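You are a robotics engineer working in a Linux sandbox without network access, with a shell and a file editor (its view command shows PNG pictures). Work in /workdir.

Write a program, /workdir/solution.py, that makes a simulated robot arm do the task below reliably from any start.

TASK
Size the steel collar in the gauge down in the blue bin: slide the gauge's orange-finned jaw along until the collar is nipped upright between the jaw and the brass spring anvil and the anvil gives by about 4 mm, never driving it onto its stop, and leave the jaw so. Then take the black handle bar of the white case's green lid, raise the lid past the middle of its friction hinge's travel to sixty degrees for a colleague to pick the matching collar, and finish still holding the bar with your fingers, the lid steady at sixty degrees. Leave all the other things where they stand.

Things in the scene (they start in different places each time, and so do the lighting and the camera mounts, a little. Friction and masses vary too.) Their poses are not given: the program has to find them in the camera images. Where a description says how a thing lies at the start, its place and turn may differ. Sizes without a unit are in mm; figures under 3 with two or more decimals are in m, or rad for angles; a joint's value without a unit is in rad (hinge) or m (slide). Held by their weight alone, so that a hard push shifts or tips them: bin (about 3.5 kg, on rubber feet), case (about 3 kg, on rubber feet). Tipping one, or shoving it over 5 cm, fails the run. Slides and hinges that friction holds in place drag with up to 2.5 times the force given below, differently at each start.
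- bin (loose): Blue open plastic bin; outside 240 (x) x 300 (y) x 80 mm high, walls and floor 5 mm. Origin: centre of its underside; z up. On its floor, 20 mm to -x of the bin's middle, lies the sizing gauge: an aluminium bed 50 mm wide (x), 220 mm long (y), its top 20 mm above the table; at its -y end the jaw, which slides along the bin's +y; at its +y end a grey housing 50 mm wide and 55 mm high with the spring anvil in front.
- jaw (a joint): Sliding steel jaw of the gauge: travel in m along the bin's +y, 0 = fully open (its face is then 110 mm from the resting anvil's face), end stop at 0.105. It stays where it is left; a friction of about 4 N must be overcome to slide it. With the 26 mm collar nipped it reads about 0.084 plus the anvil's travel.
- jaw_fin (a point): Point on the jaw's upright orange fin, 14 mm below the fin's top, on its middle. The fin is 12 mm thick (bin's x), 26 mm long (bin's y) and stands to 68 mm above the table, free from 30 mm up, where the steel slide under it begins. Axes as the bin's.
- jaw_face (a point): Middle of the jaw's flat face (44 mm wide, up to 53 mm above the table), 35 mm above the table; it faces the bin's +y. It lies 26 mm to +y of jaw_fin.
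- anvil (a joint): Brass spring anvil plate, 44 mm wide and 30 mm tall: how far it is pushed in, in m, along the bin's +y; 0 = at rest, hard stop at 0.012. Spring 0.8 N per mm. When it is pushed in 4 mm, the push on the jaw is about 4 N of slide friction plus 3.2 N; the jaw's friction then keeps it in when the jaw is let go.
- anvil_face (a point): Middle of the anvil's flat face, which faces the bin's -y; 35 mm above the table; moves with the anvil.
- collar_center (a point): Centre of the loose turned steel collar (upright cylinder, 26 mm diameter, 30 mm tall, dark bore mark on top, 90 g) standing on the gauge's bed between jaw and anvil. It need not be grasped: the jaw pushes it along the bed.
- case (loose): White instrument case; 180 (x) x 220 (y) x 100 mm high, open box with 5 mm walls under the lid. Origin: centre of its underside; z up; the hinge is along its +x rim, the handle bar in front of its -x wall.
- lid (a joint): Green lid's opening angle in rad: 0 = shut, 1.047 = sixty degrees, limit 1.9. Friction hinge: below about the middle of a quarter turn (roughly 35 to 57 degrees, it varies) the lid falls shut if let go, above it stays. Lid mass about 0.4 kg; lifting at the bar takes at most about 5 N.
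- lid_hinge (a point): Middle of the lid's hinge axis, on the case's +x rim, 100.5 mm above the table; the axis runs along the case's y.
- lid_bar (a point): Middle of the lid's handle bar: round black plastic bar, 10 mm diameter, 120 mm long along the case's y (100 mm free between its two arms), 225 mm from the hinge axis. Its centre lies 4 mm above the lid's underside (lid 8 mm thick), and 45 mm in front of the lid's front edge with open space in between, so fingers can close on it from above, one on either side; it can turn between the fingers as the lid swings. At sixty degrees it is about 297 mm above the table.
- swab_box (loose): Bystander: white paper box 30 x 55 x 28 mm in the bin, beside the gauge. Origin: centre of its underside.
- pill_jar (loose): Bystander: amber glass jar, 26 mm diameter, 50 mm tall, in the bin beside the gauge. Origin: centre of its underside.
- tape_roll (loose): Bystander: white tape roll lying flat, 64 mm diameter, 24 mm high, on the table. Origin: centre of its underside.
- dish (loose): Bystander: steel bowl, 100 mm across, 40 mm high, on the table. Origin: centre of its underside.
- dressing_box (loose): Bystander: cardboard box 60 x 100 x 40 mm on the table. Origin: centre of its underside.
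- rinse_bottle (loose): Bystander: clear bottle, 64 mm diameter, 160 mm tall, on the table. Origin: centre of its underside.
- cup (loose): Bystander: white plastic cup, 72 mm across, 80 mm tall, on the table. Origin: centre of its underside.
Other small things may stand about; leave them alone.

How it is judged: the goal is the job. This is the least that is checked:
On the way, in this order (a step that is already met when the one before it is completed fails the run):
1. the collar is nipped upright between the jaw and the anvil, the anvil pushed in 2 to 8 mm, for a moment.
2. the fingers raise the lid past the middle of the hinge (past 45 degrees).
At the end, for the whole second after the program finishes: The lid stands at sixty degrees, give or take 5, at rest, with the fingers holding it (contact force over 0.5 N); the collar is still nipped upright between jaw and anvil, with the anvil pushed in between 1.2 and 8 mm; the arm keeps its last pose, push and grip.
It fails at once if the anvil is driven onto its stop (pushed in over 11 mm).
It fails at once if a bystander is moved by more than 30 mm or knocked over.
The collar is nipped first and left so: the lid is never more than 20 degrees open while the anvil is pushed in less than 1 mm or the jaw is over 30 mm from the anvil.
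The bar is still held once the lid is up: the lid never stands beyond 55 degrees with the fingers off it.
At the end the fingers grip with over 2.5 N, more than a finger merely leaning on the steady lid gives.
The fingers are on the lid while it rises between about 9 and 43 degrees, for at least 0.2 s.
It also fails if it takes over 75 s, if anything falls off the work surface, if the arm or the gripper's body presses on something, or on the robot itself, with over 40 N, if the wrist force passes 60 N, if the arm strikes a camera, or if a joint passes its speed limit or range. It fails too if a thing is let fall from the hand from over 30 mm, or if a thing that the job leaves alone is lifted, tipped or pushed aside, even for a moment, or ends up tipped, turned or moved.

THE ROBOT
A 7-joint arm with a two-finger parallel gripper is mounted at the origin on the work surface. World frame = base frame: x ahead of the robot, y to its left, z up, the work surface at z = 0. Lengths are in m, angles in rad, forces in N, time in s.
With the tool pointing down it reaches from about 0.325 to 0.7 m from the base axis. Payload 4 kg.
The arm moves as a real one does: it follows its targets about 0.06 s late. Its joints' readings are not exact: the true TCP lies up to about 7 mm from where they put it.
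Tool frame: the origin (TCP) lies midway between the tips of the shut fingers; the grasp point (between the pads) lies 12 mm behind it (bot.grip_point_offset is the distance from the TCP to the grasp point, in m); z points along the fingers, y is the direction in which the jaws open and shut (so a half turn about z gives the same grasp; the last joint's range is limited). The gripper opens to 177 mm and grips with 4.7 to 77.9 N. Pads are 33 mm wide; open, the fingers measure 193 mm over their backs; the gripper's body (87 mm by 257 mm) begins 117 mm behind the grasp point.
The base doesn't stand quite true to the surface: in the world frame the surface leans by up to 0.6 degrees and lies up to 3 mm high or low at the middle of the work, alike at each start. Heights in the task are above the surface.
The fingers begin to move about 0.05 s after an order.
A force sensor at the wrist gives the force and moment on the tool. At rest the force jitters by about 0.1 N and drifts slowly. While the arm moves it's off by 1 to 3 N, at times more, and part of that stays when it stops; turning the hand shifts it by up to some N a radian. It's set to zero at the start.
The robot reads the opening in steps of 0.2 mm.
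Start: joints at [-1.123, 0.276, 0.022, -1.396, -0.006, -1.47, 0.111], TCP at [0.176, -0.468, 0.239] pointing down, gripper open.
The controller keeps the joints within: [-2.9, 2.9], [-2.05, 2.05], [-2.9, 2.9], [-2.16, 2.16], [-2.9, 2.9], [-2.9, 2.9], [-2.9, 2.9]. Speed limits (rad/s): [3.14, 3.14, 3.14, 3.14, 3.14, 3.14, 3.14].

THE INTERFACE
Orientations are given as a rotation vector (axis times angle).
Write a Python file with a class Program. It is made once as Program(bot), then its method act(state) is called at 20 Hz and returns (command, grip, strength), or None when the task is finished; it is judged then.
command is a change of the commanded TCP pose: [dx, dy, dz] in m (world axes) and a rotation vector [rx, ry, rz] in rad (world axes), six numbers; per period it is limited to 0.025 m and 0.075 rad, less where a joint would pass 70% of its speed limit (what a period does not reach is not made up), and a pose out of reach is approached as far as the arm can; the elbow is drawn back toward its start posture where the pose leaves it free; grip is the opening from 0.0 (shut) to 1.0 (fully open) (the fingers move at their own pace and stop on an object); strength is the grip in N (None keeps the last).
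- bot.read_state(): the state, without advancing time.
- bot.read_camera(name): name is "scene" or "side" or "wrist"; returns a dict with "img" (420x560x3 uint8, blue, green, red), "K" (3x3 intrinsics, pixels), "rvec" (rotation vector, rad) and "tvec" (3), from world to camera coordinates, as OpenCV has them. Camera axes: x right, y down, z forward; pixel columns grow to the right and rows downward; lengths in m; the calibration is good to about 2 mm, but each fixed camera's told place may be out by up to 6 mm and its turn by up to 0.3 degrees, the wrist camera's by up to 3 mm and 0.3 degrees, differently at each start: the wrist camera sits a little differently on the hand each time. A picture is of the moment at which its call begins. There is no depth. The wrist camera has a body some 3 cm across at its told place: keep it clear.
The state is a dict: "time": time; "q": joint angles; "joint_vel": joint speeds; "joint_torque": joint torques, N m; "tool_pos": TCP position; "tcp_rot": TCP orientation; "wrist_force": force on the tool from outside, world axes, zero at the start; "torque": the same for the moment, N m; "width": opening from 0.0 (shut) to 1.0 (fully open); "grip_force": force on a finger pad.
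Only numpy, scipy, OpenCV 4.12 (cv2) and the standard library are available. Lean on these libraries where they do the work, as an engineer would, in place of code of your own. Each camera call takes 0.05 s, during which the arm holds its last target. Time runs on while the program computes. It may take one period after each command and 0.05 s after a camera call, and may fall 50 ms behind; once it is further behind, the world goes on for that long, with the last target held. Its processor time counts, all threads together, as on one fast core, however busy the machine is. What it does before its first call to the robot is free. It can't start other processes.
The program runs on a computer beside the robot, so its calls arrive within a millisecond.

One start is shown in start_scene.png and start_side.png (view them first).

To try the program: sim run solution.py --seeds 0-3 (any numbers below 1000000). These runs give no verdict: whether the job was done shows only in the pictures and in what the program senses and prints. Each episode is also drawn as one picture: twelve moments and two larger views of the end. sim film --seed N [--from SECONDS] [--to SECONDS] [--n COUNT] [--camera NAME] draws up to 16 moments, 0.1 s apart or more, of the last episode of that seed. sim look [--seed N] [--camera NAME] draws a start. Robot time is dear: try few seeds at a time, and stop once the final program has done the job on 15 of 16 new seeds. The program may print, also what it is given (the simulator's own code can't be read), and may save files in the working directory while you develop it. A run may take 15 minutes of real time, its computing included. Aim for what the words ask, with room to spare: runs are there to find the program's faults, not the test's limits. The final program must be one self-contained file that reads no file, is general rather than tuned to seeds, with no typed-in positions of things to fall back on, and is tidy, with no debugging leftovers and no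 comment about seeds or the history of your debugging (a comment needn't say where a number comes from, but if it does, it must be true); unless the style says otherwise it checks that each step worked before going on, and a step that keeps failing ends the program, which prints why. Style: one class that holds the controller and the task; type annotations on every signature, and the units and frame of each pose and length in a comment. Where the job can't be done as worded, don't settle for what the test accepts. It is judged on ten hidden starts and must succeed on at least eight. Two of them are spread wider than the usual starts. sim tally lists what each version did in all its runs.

```bash
cd /workdir; ls -la; sim --help; nproc; python3 -c "import cv2,scipy,numpy;print(cv2.__version__,scipy.__version__,numpy.__version__)"
```

View /workdir/start_scene.png

View /workdir/start_side.png

```text
total 592
drwxr-xr-x  3 agent agent   4096 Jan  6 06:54 .
drwxr-xr-x 23 root  root    4096 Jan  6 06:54 ..
drwxr-xr-x  2 agent agent   4096 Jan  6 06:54 pics
-rw-r--r--  1 agent agent 297243 Jan  1  1970 start_scene.png
-rw-r--r--  1 agent agent 292116 Jan  1  1970 start_side.png
usage: sim [-h] {run,look,film,tally} ...

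positional arguments:
  {run,look,film,tally}

options:
  -h, --help            show this help message and exit
4
4.12.0 1.16.1 2.3.5
```

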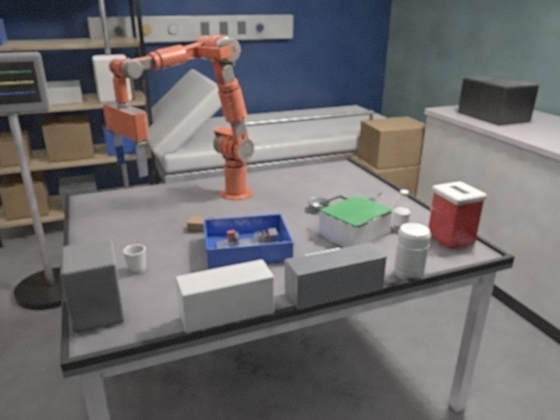

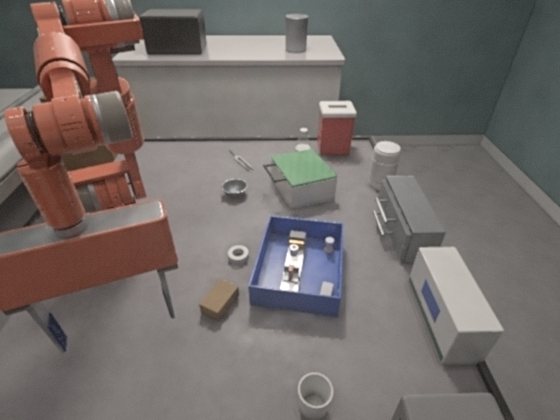

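```bash
cd /workdir; for c in run look film tally; do sim $c -h; done; ls pics; sim look --seed 1; sim look --seed 2 --camera wrist; ls pics
```

```text
usage: sim run [-h] [--seeds SEEDS] [--film] program

positional arguments:
  program

options:
  -h, --help     show this help message and exit
  --seeds SEEDS
  --film
usage: sim look [-h] [--seed SEED] [--camera CAMERA]

options:
  -h, --help       show this help message and exit
  --seed SEED
  --camera CAMERA
usage: sim film [-h] [--seed SEED] [--from START] [--to STOP] [--n N]
                [--camera CAMERA]

options:
  -h, --help       show this help message and exit
  --seed SEED
  --from START
  --to STOP
  --n N
  --camera CAMERA
usage: sim tally [-h] [program]

positional arguments:
  program

options:
  -h, --help  show this help message and exit
picture: /workdir/pics/look_1.png
picture: /workdir/pics/look_2.png
look_1.png
look_2.png
```

View /workdir/pics/look_1.png

View /workdir/pics/look_2.png

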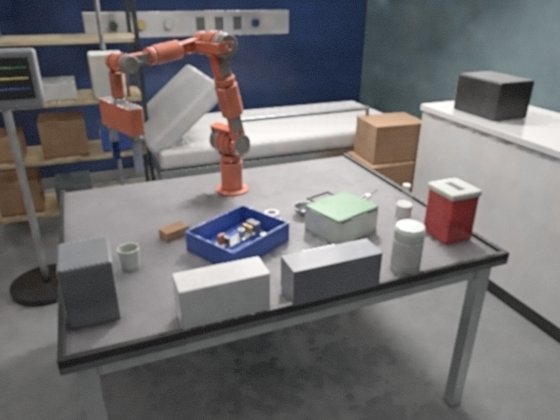

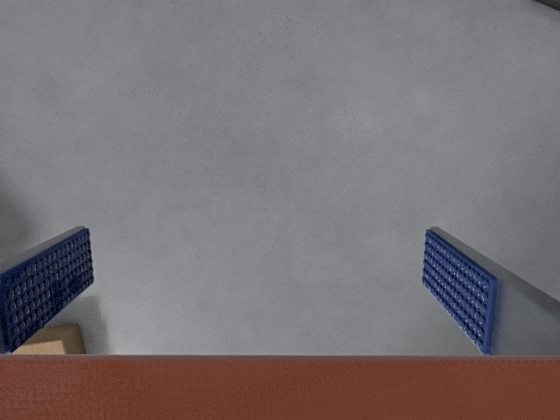

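```bash
cd /workdir; mkdir -p dev data; for s in 1 2 3 4 5 6 7 8 9 10 11 12; do sim look --seed $s --camera side >/dev/null; cp pics/look_$s.png data/side_$s.png; done
python3 -c "
import cv2,numpy as np
im=[cv2.imread(f'data/side_{s}.png') for s in range(1,13)]
cv2.imwrite('data/m.png',np.vstack([np.hstack(im[i*3:i*3+3]) for i in range(4)]))"
cat > dev/p0.py <<'E'
import numpy as np,cv2
from scipy.spatial.transform import Rotation as R
np.set_printoptions(precision=4,suppress=True)
class Program:
    def __init__(s,bot): s.bot=bot
    def act(s,st):
        print(st, s.bot.grip_point_offset, dir(s.bot))
        Rt=R.from_rotvec(st['tcp_rot']).as_matrix();print(Rt)
        for n in ('scene','side','wrist'):
            c=s.bot.read_camera(n);Rc=R.from_rotvec(np.ravel(c['rvec'])).as_matrix();p=-Rc.T@np.ravel(c['tvec'])
            print(n,c['K'],p,Rc.T, c.keys())
        print(Rt.T@(p-st['tool_pos']),Rt.T@Rc.T)
        return None
E
sim run dev/p0.py --seeds 0
```

View /workdir/data/m.png

```text
seed 0: ran (1.45 s)
  peaks (forces smoothed over 0.04 s; joint_speed as a share of its limit): {'wrist_N': 0.03, 'joint_speed': 0.0}
  printed:
    {'time': 0.0, 'q': array([-1.1219,  0.2757,  0.0261, -1.4   , -0.004 , -1.4678,  0.1118]), 'joint_vel': array([-0.0031, -0.0016, -0.0024, -0.0002,  0.0015,  0.0048,  0.0005]), 'joint_torque': array([ -0.078 , -28.3193,  -0.9333,  11.6044,  -1.0016,   0.0464,
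             0.015 ]), 'tool_pos': array([ 0.1781, -0.4664,  0.2369]), 'tcp_rot': array([-2.5826,  1.7824,  0.0004]), 'wrist_force': array([0., 0., 0.]), 'torque': array([-0.0019, -0.0012, -0.0029]), 'grip_force': 0.0, 'width': 0.9998647125140925} 0.0115 ['MotionError', '__class__', '__delattr__', '__dict__', '__dir__', '__doc__', '__eq__', '__format__', '__ge__', '__getattribute__', '__getstate__', '__gt__', '__hash__', '__init__', '__init_subclass__', '__le__', '__lt__', '__module__', '__ne__', '__new__', '__reduce__', '__reduce_ex__', '__repr__', '__setattr__', '__sizeof__', '__str__', '__subclasshook__', '__weakref__', 'grip_point_offset', 'read_camera', 'read_state']
    [[ 0.3548 -0.935   0.0019]
     [-0.935  -0.3548  0.0031]
     [-0.0022 -0.0028 -1.    ]]
    scene [[479.3964   0.     278.9017]
     [  0.     479.3964 211.9031]
     [  0.       0.       1.    ]] [ 2.0189 -0.567   0.905 ] [[ 0.3627  0.4127 -0.8355]
     [ 0.9318 -0.1519  0.3295]
     [ 0.0091 -0.8981 -0.4397]] dict_keys(['img', 'K', 'rvec', 'tvec'])
    side [[357.233    0.     281.6693]
     [  0.     357.233  212.2113]
     [  0.       0.       1.    ]] [ 0.4445 -0.8639  0.7917] [[ 0.9994 -0.017   0.0304]
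     [-0.0344 -0.6185  0.785 ]
     [ 0.0055 -0.7856 -0.6187]] dict_keys(['img', 'K', 'rvec', 'tvec'])
    wrist [[433.3036   0.     280.373 ]
     [  0.     433.3036 209.8592]
     [  0.       0.       1.    ]] [ 0.1903 -0.5363  0.4603] [[-0.9353 -0.3466 -0.0707]
     [-0.3537  0.9149  0.1947]
     [-0.0028  0.2071 -0.9783]] dict_keys(['img', 'K', 'rvec', 'tvec'])
    [ 0.0692  0.0127 -0.2236] [[-0.0011 -0.9788 -0.2049]
     [ 1.     -0.0011 -0.0001]
     [-0.0001 -0.2049  0.9788]]
1 run
```

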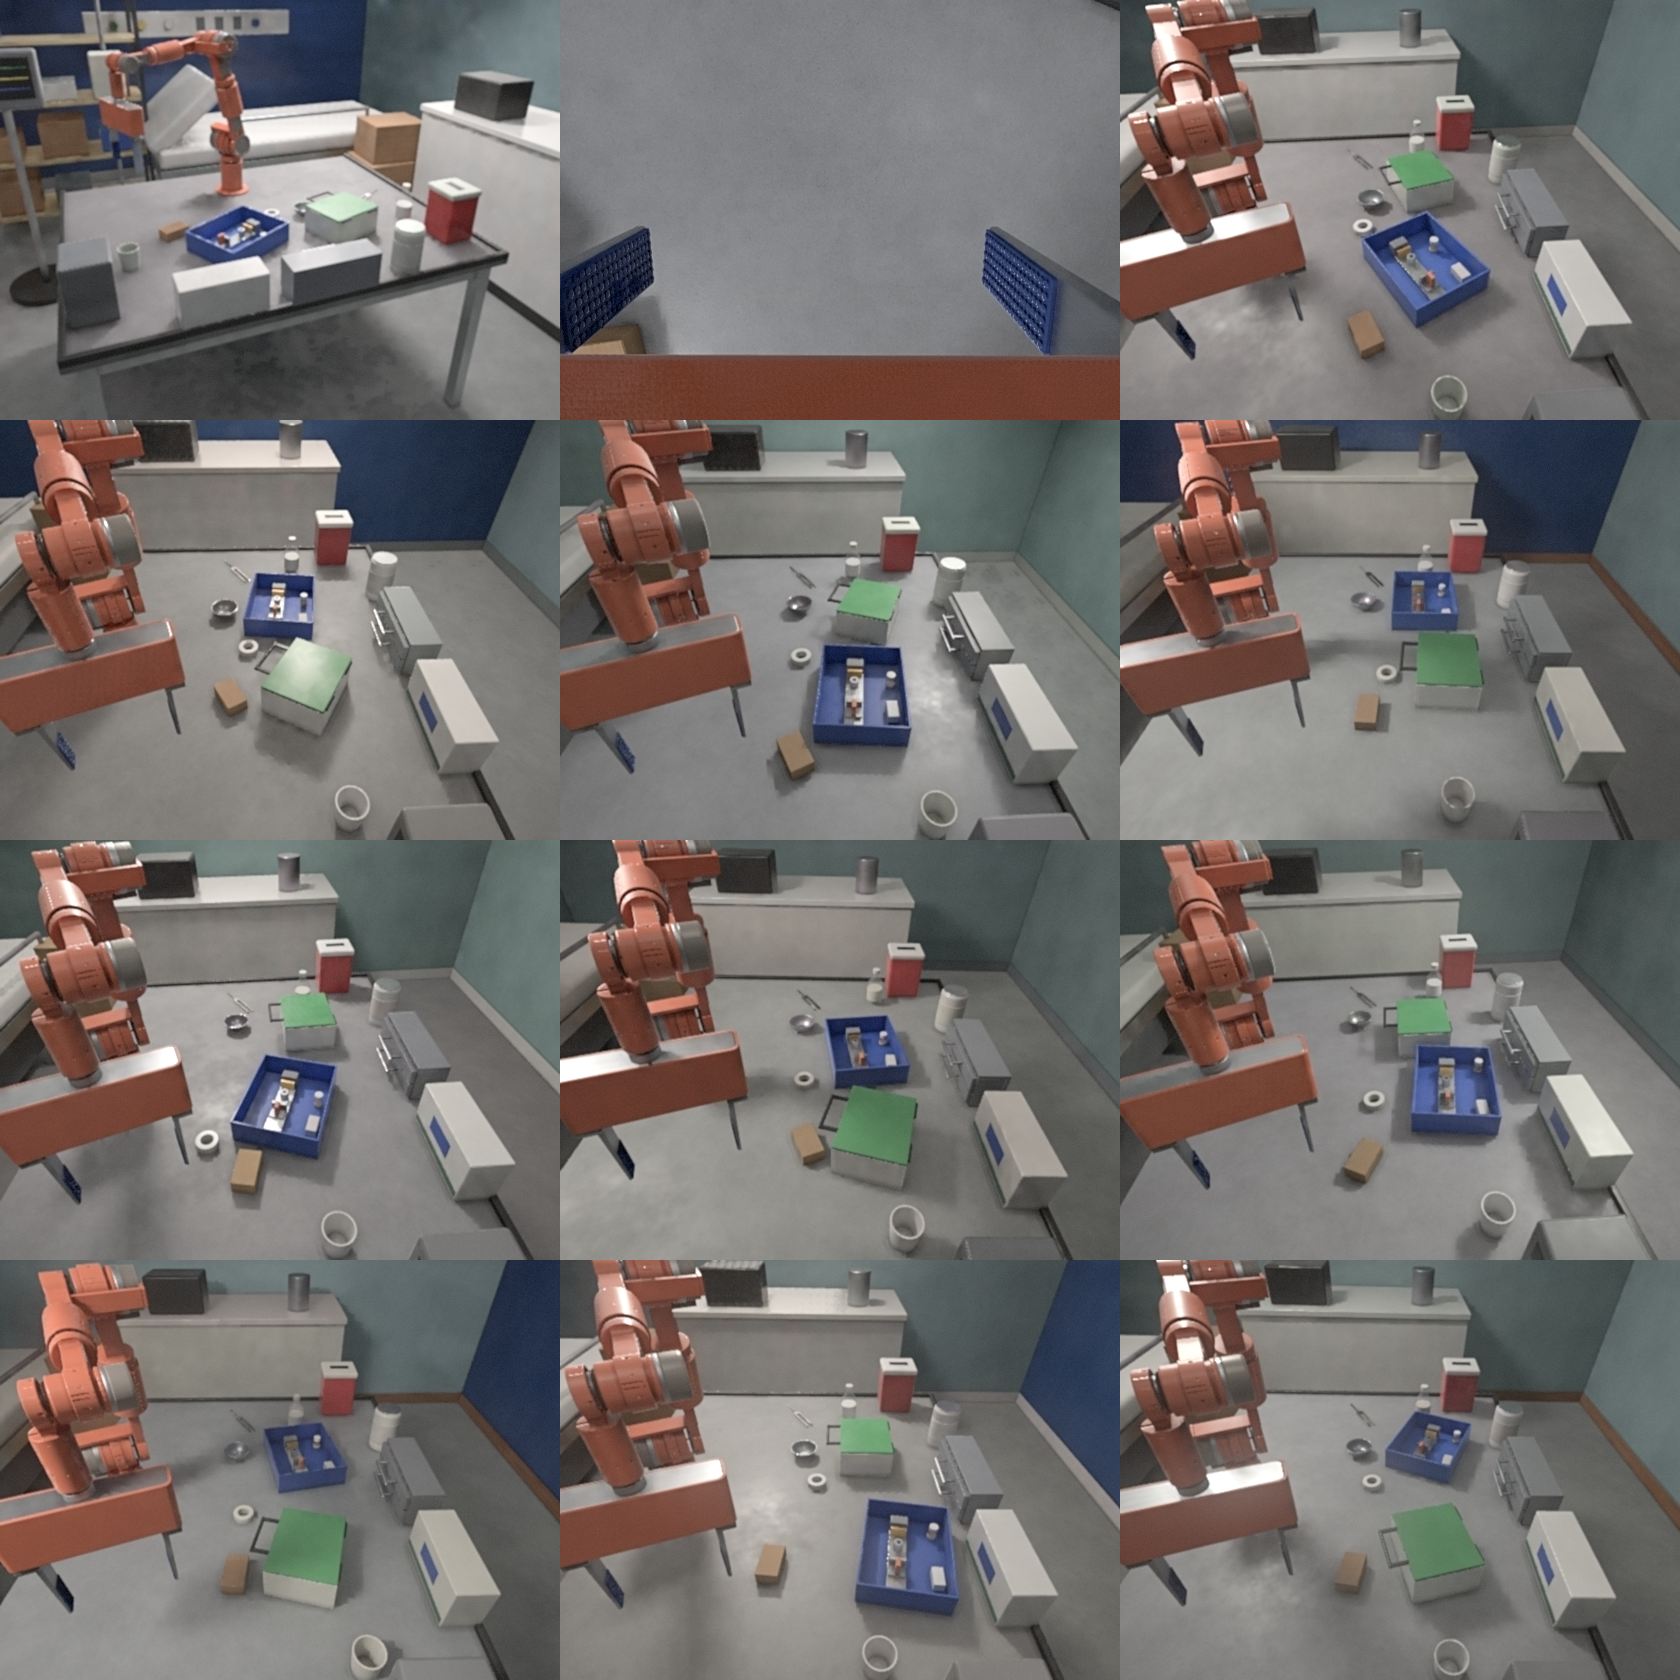

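```bash
cd /workdir; cat > dev/p1.py <<'E'
import numpy as np,cv2,pickle,os,time
from scipy.spatial.transform import Rotation as R
np.set_printoptions(precision=4,suppress=True)
def down(yaw): return R.from_euler('z',yaw)*R.from_euler('x',np.pi)
class Program:
    def __init__(s,bot): s.bot=bot; s.g=s.run(); s.grip=1.; s.shots=[]; s.log=[]
    def act(s,st):
        s.st=st; s.log.append(st)
        return next(s.g,None)
    def shot(s,n,tag):
        c=s.bot.read_camera(n); c['tag']=tag; c['st']=s.st; s.shots.append(c); return c
    def plane(s,c,uv,z):
        Rc=R.from_rotvec(np.ravel(c['rvec'])).as_matrix();p=-Rc.T@np.ravel(c['tvec'])
        d=np.c_[uv,np.ones(len(uv))]@np.linalg.inv(c['K']).T@Rc
        return p+d*((z-p[2])/d[:,2])[:,None]
    def find(s,c,lo,hi,z):
        m=cv2.inRange(cv2.cvtColor(c['img'],cv2.COLOR_BGR2HSV),lo,hi)
        v,u=np.mgrid[:420,:560]; P=s.plane(c,np.c_[u.ravel(),v.ravel()],z).reshape(420,560,3)
        m[~((P[...,0]>.2)&(P[...,0]<.85)&(abs(P[...,1])<.52))]=0
        n,l,stt,_=cv2.connectedComponentsWithStats(m); k=1+np.argmax(stt[1:,4])
        (x,y),(w,h),a=cv2.minAreaRect(P[l==k][:,:2].astype(np.float32))
        print(x,y,w,h,a)
        return np.array([x,y,0]),np.radians((a+45)%90-45)
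    def move(s,p,r,v=.3):
        p0,r0=s.p,s.r; dr=(r*r0.inv()).as_rotvec()
        n=int(max(np.linalg.norm(p-p0)/v,np.linalg.norm(dr)/.9)*1.5/.05)+3
        for i in range(1,n+1):
            t=i/n;t=t*t*(3-2*t); pn=p0+(p-p0)*t; rn=R.from_rotvec(dr*t)*r0
            c=np.r_[pn-s.p,(rn*s.r.inv()).as_rotvec()]; s.p,s.r=pn,rn
            yield c,s.grip,15
        for i in range(8): yield np.zeros(6),s.grip,15
        print(round(s.st['time'],2),s.st['tool_pos']-p,(R.from_rotvec(s.st['tcp_rot'])*r.inv()).as_rotvec(),s.st['q'],s.st['wrist_force'])
    def run(s):
        s.p=s.st['tool_pos'].copy(); s.r=R.from_rotvec(s.st['tcp_rot'])
        s.shot('scene','scene');s.shot('wrist','w0'); c=s.shot('side','side')
        b,by=s.find(c,(100,110,40),(130,255,255),.06); k,ky=s.find(c,(45,45,60),(80,255,255),.108)
        yield from s.move(np.array([.42,-.25,.3]),down(0))
        ey=np.array([-np.sin(by),np.cos(by),0]);ex=np.array([np.cos(by),np.sin(by),0]); r=down(by+np.pi/2)
        yield from s.move(b+[0,0,.29],r); s.shot('wrist','bin')
        yield from s.move(b-.02*ex-.03*ey+[0,0,.17],r); s.shot('wrist','bin2')
        s.grip=.25
        yield from s.move(b-.02*ex-.03*ey+[0,0,.10],r); s.shot('wrist','bin3')
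        yield from s.move(b-.02*ex+.03*ey+[0,0,.10],r); s.shot('wrist','bin4')
        s.grip=1
        yield from s.move(b+[0,0,.25],r)
        ey=np.array([-np.sin(ky),np.cos(ky),0]);ex=np.array([np.cos(ky),np.sin(ky),0]); r=down(ky+np.pi/2)
        yield from s.move(k-.03*ex+[0,0,.29],r); s.shot('wrist','case')
        s.grip=.25
        yield from s.move(k-.135*ex+[0,0,.16],r); s.shot('wrist','case2')
        s.grip=0
        yield from s.move(k-.135*ex+[0,0,.161],r); s.shot('wrist','case3')
        pickle.dump((s.shots,s.log),open(f'/workdir/data/p1_{b[0]:.3f}_{b[1]:.3f}.pkl','wb'))
E
sim run dev/p1.py --seeds 3-4; ls data
cat > dev/m.py <<'E'
import pickle,sys,cv2,numpy as np
sh=pickle.load(open(sys.argv[1],'rb'))[0]
im=[c['img'] for c in sh][-9:]
while len(im)%3: im.append(im[0]*0)
cv2.imwrite(sys.argv[2],np.vstack([np.hstack(im[i:i+3]) for i in range(0,len(im),3)]))
E
i=0; for f in data/p1*.pkl; do python3 dev/m.py $f data/m$i.png; i=$((i+1)); done
```

View /workdir/data/m0.png

View /workdir/data/m1.png

```text
seed 3: ran (15.8 s)
  peaks (forces smoothed over 0.04 s; joint_speed as a share of its limit): {'wrist_N': 3.21, 'joint_speed': 0.27}
  printed:
    0.5150268077850342 -0.14807766675949097 0.29209664463996887 0.23081913590431213 85.17555236816406
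    0.569771945476532 0.20146462321281433 0.23218074440956116 0.18611092865467072 68.24539184570312
    2.7 [-0.0027 -0.0021  0.0017] [-0.0039 -0.0018 -0.0035] [-0.6273  0.2066  0.2528 -1.3152 -0.0543 -1.6231 -0.3792] [-0.5014 -0.0929 -0.9784]
    5.7 [-0.0026 -0.0021  0.0017] [ 0.0014 -0.003  -0.0038] [-0.379   0.3129  0.2826 -1.2012 -0.0845 -1.6361 -1.5979] [-0.1634 -0.1649 -0.4547]
    6.9 [-0.0025 -0.0005  0.0015] [ 0.0024 -0.0024 -0.0014] [-0.3564  0.3277  0.1492 -1.5028 -0.0465 -1.3129 -1.6885] [-0.4234 -0.3751 -0.9268]
    7.85 [-0.003  -0.0016  0.0012] [ 0.0021 -0.0028 -0.0038] [-0.3204  0.3872  0.0975 -1.6163 -0.0376 -1.1377 -1.6973] [-0.3055 -0.7316 -0.349 ]
    8.75 [-0.0029 -0.0017  0.0012] [ 0.0022 -0.0021 -0.005 ] [-0.1957  0.3648  0.0846 -1.6505 -0.0307 -1.1258 -1.585 ] [-0.3946  0.0314 -0.7389]
    10.1 [-0.0024 -0.0013  0.0017] [ 0.0031 -0.0036 -0.0034] [-0.2488  0.3381  0.0902 -1.2726 -0.0262 -1.5292 -1.6458] [-0.0955 -0.0134 -0.526 ]
    12.45 [-0.0023 -0.0022  0.0018] [-0.0001 -0.0042 -0.0048] [ 0.3557  0.4377  0.1915 -1.0181 -0.0835 -1.6889 -0.6669] [-0.2827 -0.5678 -0.5091]
    13.85 [-0.002  -0.0017  0.0016] [ 0.0015 -0.0043 -0.0047] [ 0.5473  0.3112  0.0955 -1.5548 -0.032  -1.2727 -0.5389] [-0.4552 -0.6354 -0.4296]
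    14.45 [-0.0026 -0.0018  0.0022] [ 0.0018 -0.0048 -0.0039] [ 0.5605  0.3112  0.0785 -1.5511 -0.0265 -1.2754 -0.5443] [-0.3693 -0.2742 -0.7293]
seed 4: ran (16.2 s)
  peaks (forces smoothed over 0.04 s; joint_speed as a share of its limit): {'wrist_N': 3.45, 'joint_speed': 0.31}
  printed:
    0.5342604517936707 0.288327157497406 0.37813130021095276 0.23073740303516388 88.86949920654297
    0.5857893228530884 -0.10197942703962326 0.228506401181221 0.18556995689868927 87.25279998779297
    2.7 [-0.0027 -0.0021  0.0017] [-0.0039 -0.0018 -0.0035] [-0.6273  0.2066  0.2528 -1.3152 -0.0543 -1.6231 -0.3792] [ 0.431   0.1816 -0.0425]
    6.0 [-0.0025 -0.0022  0.0017] [ 0.0014 -0.0029 -0.0037] [ 0.3412  0.4772  0.4494 -0.9677 -0.2045 -1.7316 -0.8352] [ 0.7902  0.3991 -0.1164]
    7.2 [-0.0044  0.0006  0.0006] [ 0.0032 -0.0004  0.0015] [ 0.3864  0.4245  0.2642 -1.3648 -0.1077 -1.3643 -0.9025] [ 0.7124 -0.0281 -0.3414]
    8.15 [-0.0031 -0.0019  0.0015] [ 0.0021 -0.0027 -0.0035] [ 0.4362  0.4778  0.1818 -1.4735 -0.0893 -1.195  -0.917 ] [ 0.9301 -0.0188  0.1089]
    9.0 [-0.0021 -0.0021  0.0017] [ 0.0017 -0.0039 -0.0047] [ 0.5341  0.5446  0.1717 -1.3634 -0.0951 -1.2375 -0.8341] [1.0309 0.1382 0.0179]
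    10.35 [-0.0025 -0.0016  0.0011] [ 0.0009 -0.0027 -0.0028] [ 0.4879  0.4987  0.1731 -1.0319 -0.0835 -1.6145 -0.9119] [ 0.7803  0.35   -0.2789]
    12.85 [-0.0018 -0.      0.0016] [ 0.0027 -0.0034 -0.0002] [-0.1101  0.4209  0.0384 -1.048  -0.0128 -1.6697 -1.5989] [ 0.7225  0.1946 -0.0237]
    14.25 [-0.0025 -0.0019  0.0017] [ 0.0018 -0.0022 -0.0038] [-0.0666  0.2316 -0.0412 -1.6664  0.0122 -1.2418 -1.6296] [1.0484 0.3852 0.0505]
    14.85 [-0.0029 -0.0018  0.0013] [ 0.002  -0.0026 -0.0038] [-0.0665  0.2301 -0.0412 -1.6667  0.0123 -1.2427 -1.6296] [0.9198 0.1146 0.2385]
seed 3 drawn, picture: /workdir/pics/film_3_3.png
seed 4 drawn, picture: /workdir/pics/film_3_4.png
2 run
m.png
p1_0.515_-0.148.pkl
p1_0.534_0.288.pkl
side_1.png
side_10.png
side_11.png
side_12.png
side_2.png
side_3.png
side_4.png
side_5.png
side_6.png
side_7.png
side_8.png
side_9.png
```

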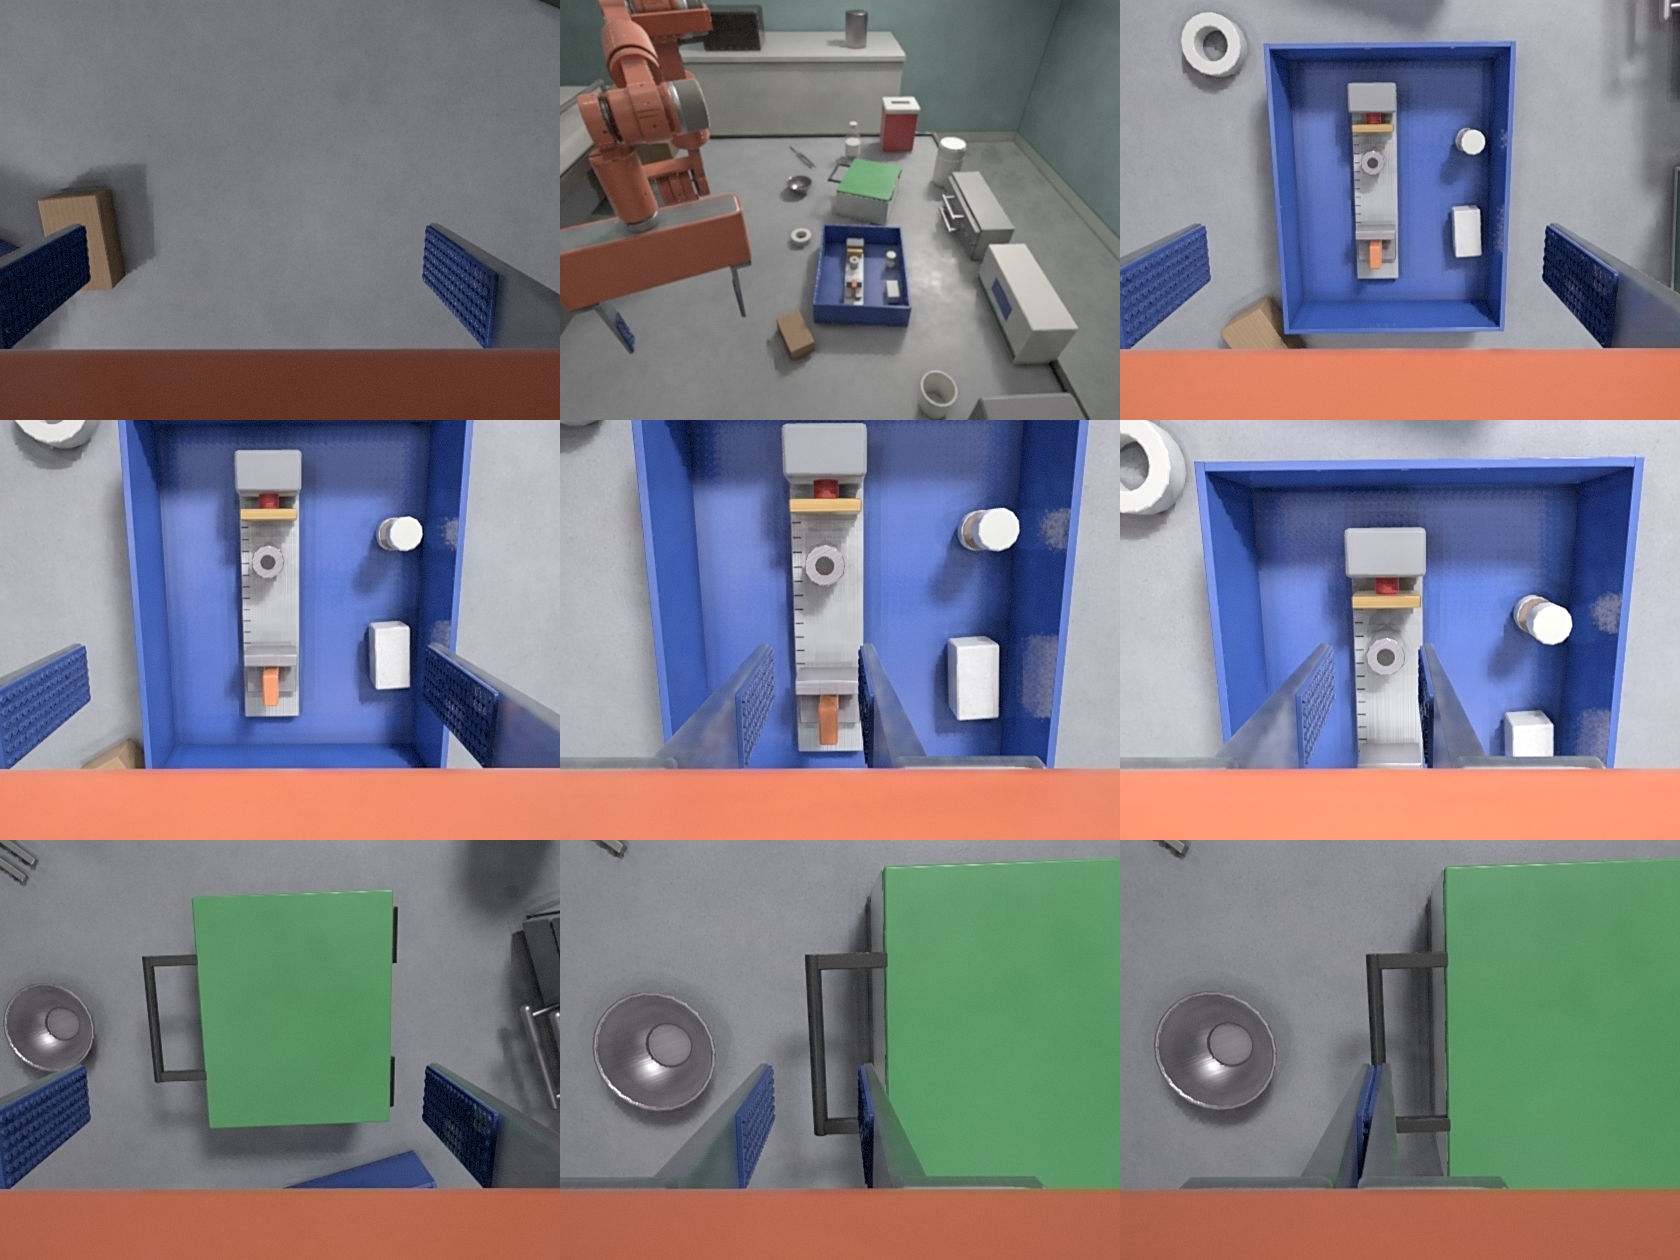

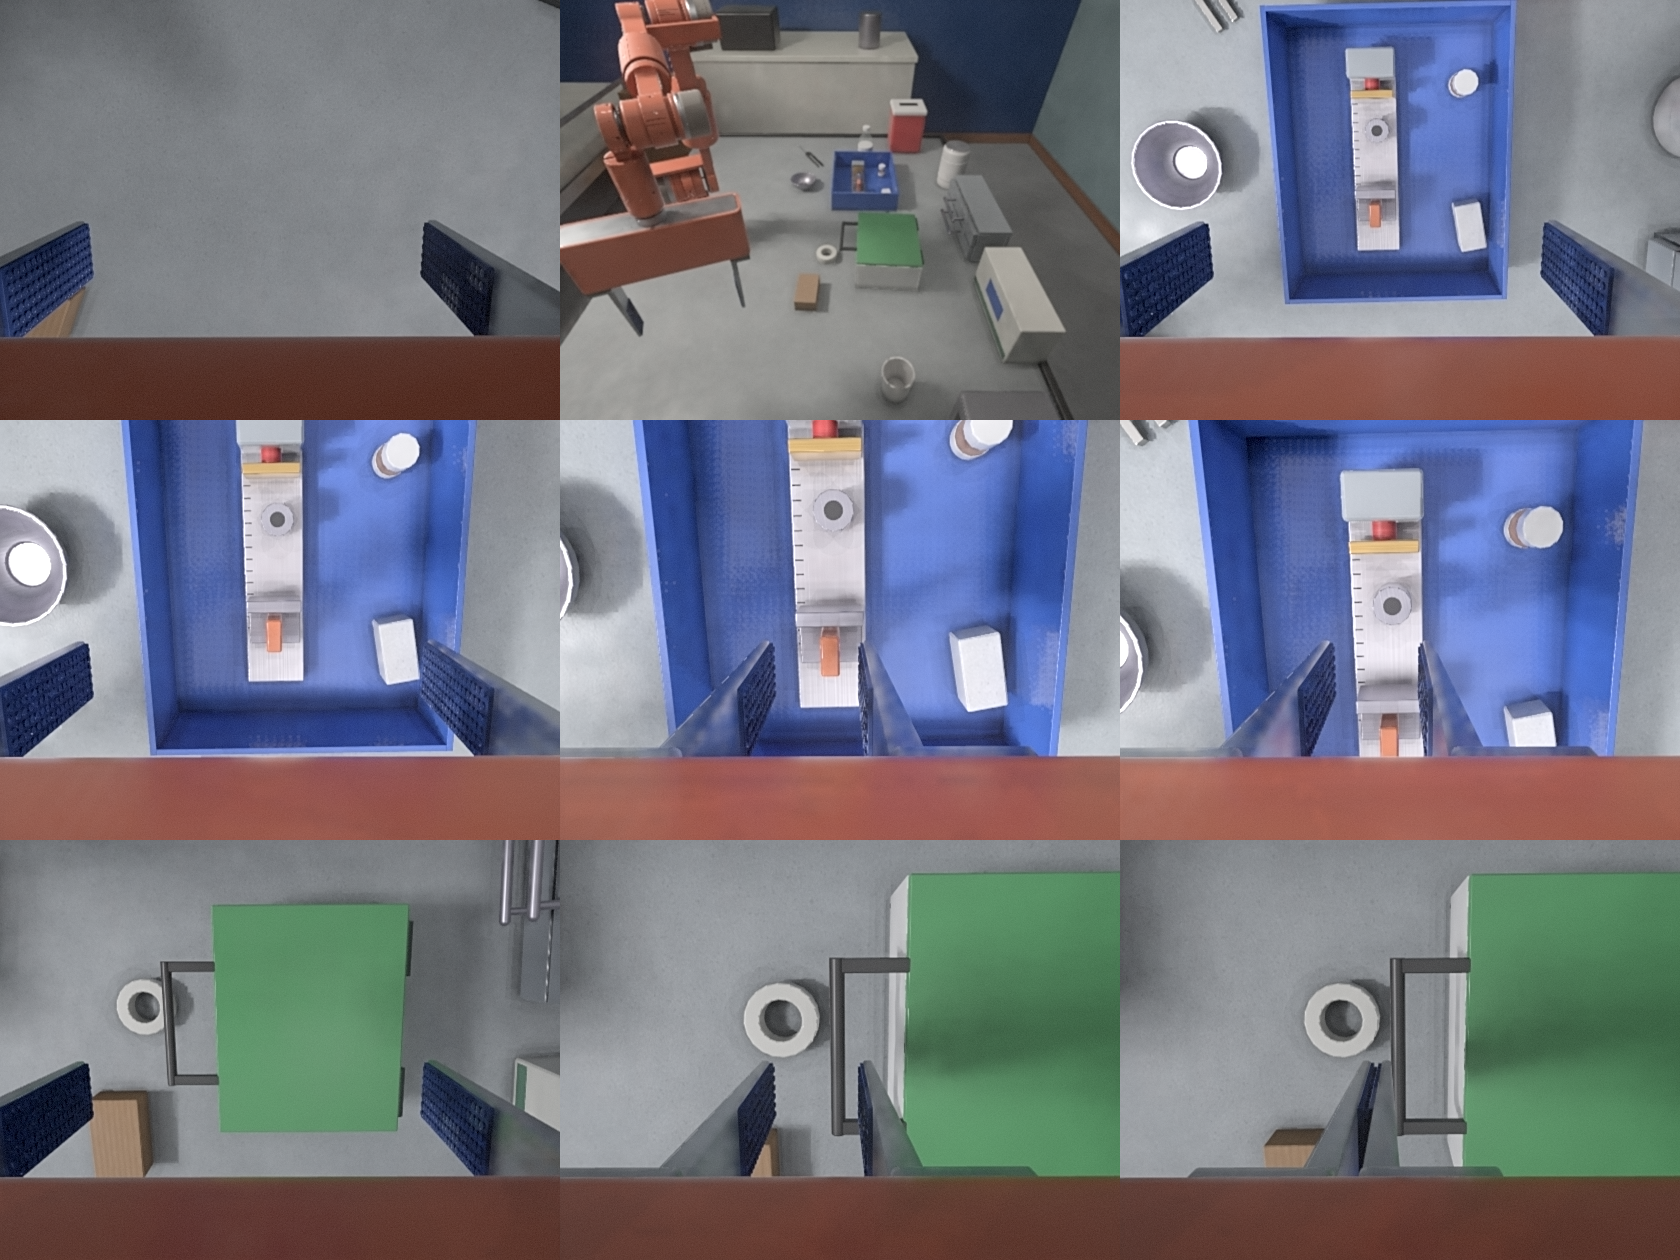

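```bash
cd /workdir; cat > dev/a.py <<'E'
import pickle,glob,cv2,numpy as np
from scipy.spatial.transform import Rotation as R
from scipy.optimize import least_squares
np.set_printoptions(precision=4,suppress=True,linewidth=150)
def cam(c):
    Rc=R.from_rotvec(np.ravel(c['rvec'])).as_matrix();return Rc,-Rc.T@np.ravel(c['tvec'])
def plane(c,uv,z):
    Rc,p=cam(c)
    d=np.c_[uv,np.ones(len(uv))]@np.linalg.inv(c['K']).T@Rc
    return p+d*((z-p[2])/d[:,2])[:,None]
def ortho(c,o,yaw,z,xs,ys):
    X,Y=np.meshgrid(xs,ys); P=R.from_euler('z',yaw).apply(np.c_[X.ravel(),Y.ravel(),0*X.ravel()+z])+o
    Rc,p=cam(c);q=(P-p)@Rc.T@c['K'].T; uv=(q[:,:2]/q[:,2:]).reshape(*X.shape,2).astype(np.float32)
    return cv2.remap(c['img'],uv,None,cv2.INTER_CUBIC)
out=[]
for f in sorted(glob.glob('data/p1*.pkl')):
    sh,log=pickle.load(open(f,'rb')); S={c['tag']:c for c in sh}
    for l in log[:8]+log[45:54]: print(round(l['time'],2),l['tool_pos'],l['wrist_force'])
    for c in sh:
        if c['tag'] in('scene','side'):continue
        Rc,p=cam(c);Rt=R.from_rotvec(c['st']['tcp_rot']).as_matrix()
        print(c['tag'],Rt.T@(p-c['st']['tool_pos']),R.from_matrix(Rt.T@Rc.T).as_rotvec(),c['st']['width'])
    for tag,lo,hi,z in(('case',(45,45,60),(80,255,255),.1085),('bin',(100,90,40),(130,255,255),.08)):
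        c=S[tag];m=cv2.inRange(cv2.cvtColor(c['img'],cv2.COLOR_BGR2HSV),lo,hi)
        k=max(cv2.findContours(m,0,1)[0],key=cv2.contourArea)[:,0]
        r=cv2.minAreaRect(plane(c,k,z)[:,:2].astype(np.float32));print(tag,r)
    o=np.r_[r[0],0];yaw=np.radians((r[2]+45)%90-45)
    for t in('bin2','bin3','bin4'):
        im=ortho(S[t],o,yaw,.052,np.arange(-.06,.02,.00025),np.arange(.125,-.125,-.00025))
        for y in range(-120,121,10): cv2.line(im,(0,500-4*y),(10,500-4*y),(0,0,0)); cv2.putText(im,str(y),(12,504-4*y),0,.35,(255,255,255))
        out.append(im)
cv2.imwrite('data/m.png',np.hstack(out))
E
python3 dev/a.py
```

View /workdir/data/m.png

```text
0.0 [ 0.1781 -0.4664  0.2368] [0. 0. 0.]
0.2 [ 0.1781 -0.4664  0.2369] [-0.05   -0.1549  0.1792]
0.25 [ 0.1781 -0.4664  0.2371] [-0.5035  0.237  -0.4571]
0.3 [ 0.1782 -0.4664  0.2379] [-0.5037  0.3002 -1.1037]
0.35 [ 0.1783 -0.4661  0.2389] [-1.1853 -1.299  -0.9709]
0.4 [ 0.1796 -0.4642  0.24  ] [-1.1548 -0.3491 -0.562 ]
0.45 [ 0.1828 -0.4612  0.2409] [-1.2682 -1.0393 -0.7348]
0.5 [ 0.1876 -0.4575  0.2419] [-2.1017 -2.4969  0.2885]
2.4 [ 0.4178 -0.2515  0.3017] [-0.4905 -0.6865  0.3545]
2.45 [ 0.4175 -0.2521  0.3017] [-0.4267 -0.6113 -0.5554]
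2.5 [ 0.4172 -0.2525  0.3018] [-0.3768 -0.8761 -0.7666]
2.55 [ 0.4172 -0.2525  0.3018] [-0.4274 -0.3937 -0.4829]
2.6 [ 0.4172 -0.2523  0.3017] [-0.2392 -0.1356 -0.8711]
2.65 [ 0.4173 -0.2522  0.3017] [-0.1632  0.0057 -0.828 ]
2.7 [ 0.4173 -0.2521  0.3017] [-0.5014 -0.0929 -0.9784]
2.75 [ 0.4173 -0.2521  0.3017] [-0.4838 -0.2438 -0.7548]
2.8 [ 0.4175 -0.2519  0.3017] [-0.3488 -0.7929 -0.7436]
w0 [ 0.0692  0.0128 -0.2236] [-0.1621 -0.1621  1.5658] 0.9998647125140925
bin [ 0.0692  0.0127 -0.2236] [-0.1621 -0.1621  1.5658] 0.9998647125140925
bin2 [ 0.0692  0.0127 -0.2236] [-0.1621 -0.1621  1.5658] 0.9998647125140925
bin3 [ 0.0692  0.0127 -0.2236] [-0.1621 -0.1621  1.5658] 0.2510033821871477
bin4 [ 0.0692  0.0127 -0.2236] [-0.162  -0.1622  1.5658] 0.24996617812852312
case [ 0.0692  0.0127 -0.2236] [-0.162  -0.1621  1.5658] 0.9998647125140925
case2 [ 0.0692  0.0127 -0.2236] [-0.1621 -0.1621  1.5658] 0.24996617812852312
case3 [ 0.0692  0.0127 -0.2236] [-0.1621 -0.1622  1.5658] 0.0031116121758737315
case ((0.5716420412063599, 0.21595071256160736), (0.22142744064331055, 0.18280625343322754), 69.9515380859375)
bin ((0.5153818130493164, -0.15989185869693756), (0.3008776605129242, 0.24088096618652344), 85.4610824584961)
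0.0 [ 0.1781 -0.4664  0.2368] [0. 0. 0.]
0.2 [ 0.1781 -0.4664  0.2369] [ 0.0249 -0.1836 -0.1404]
0.25 [ 0.1781 -0.4664  0.2371] [-0.1141 -0.3252  0.2232]
0.3 [ 0.1782 -0.4663  0.2378] [ 0.6111 -0.8359  0.012 ]
0.35 [ 0.1783 -0.4661  0.239 ] [-1.0718 -1.0366 -0.0607]
0.4 [ 0.1796 -0.4642  0.24  ] [-1.9604  0.414   0.5828]
0.45 [ 0.1828 -0.4612  0.2409] [-0.9977  1.1604  0.3138]
0.5 [ 0.1876 -0.4575  0.2419] [-0.395  -0.2013 -0.3506]
2.4 [ 0.4178 -0.2515  0.3017] [ 0.619  -0.109  -0.2774]
2.45 [ 0.4175 -0.252   0.3017] [ 0.5871 -0.2764  0.4683]
2.5 [ 0.4172 -0.2525  0.3018] [ 0.654  -0.3501 -0.0275]
2.55 [ 0.4172 -0.2525  0.3018] [ 0.4118  0.1921 -0.1316]
2.6 [ 0.4172 -0.2523  0.3017] [ 0.2867  0.4369 -0.0741]
2.65 [ 0.4173 -0.2522  0.3017] [0.4178 0.3311 0.2679]
2.7 [ 0.4173 -0.2521  0.3017] [ 0.431   0.1816 -0.0425]
2.75 [ 0.4173 -0.252   0.3017] [0.3012 0.245  0.2486]
2.8 [ 0.4173 -0.2516  0.3017] [0.0139 0.0111 0.0747]
w0 [ 0.0692  0.0128 -0.2236] [-0.1621 -0.1621  1.5659] 0.9998647125140925
bin [ 0.0692  0.0127 -0.2236] [-0.1621 -0.1621  1.5659] 0.9998647125140925
bin2 [ 0.0692  0.0127 -0.2236] [-0.1621 -0.1621  1.5658] 0.9998647125140925
bin3 [ 0.0692  0.0127 -0.2236] [-0.1621 -0.1621  1.5658] 0.2510033821871477
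bin4 [ 0.0692  0.0127 -0.2237] [-0.1621 -0.1621  1.5659] 0.24996617812852312
case [ 0.0692  0.0127 -0.2236] [-0.1621 -0.1621  1.5658] 0.9998647125140925
case2 [ 0.0692  0.0127 -0.2236] [-0.1621 -0.1621  1.5658] 0.24996617812852312
case3 [ 0.0692  0.0127 -0.2236] [-0.1621 -0.1621  1.5659] 0.0031116121758737315
case ((0.5952481031417847, -0.09253339469432831), (0.217958003282547, 0.18030962347984314), 87.39962005615234)
bin ((0.5371686220169067, 0.3141772150993347), (0.2988004684448242, 0.23961687088012695), 89.89290618896484)
```

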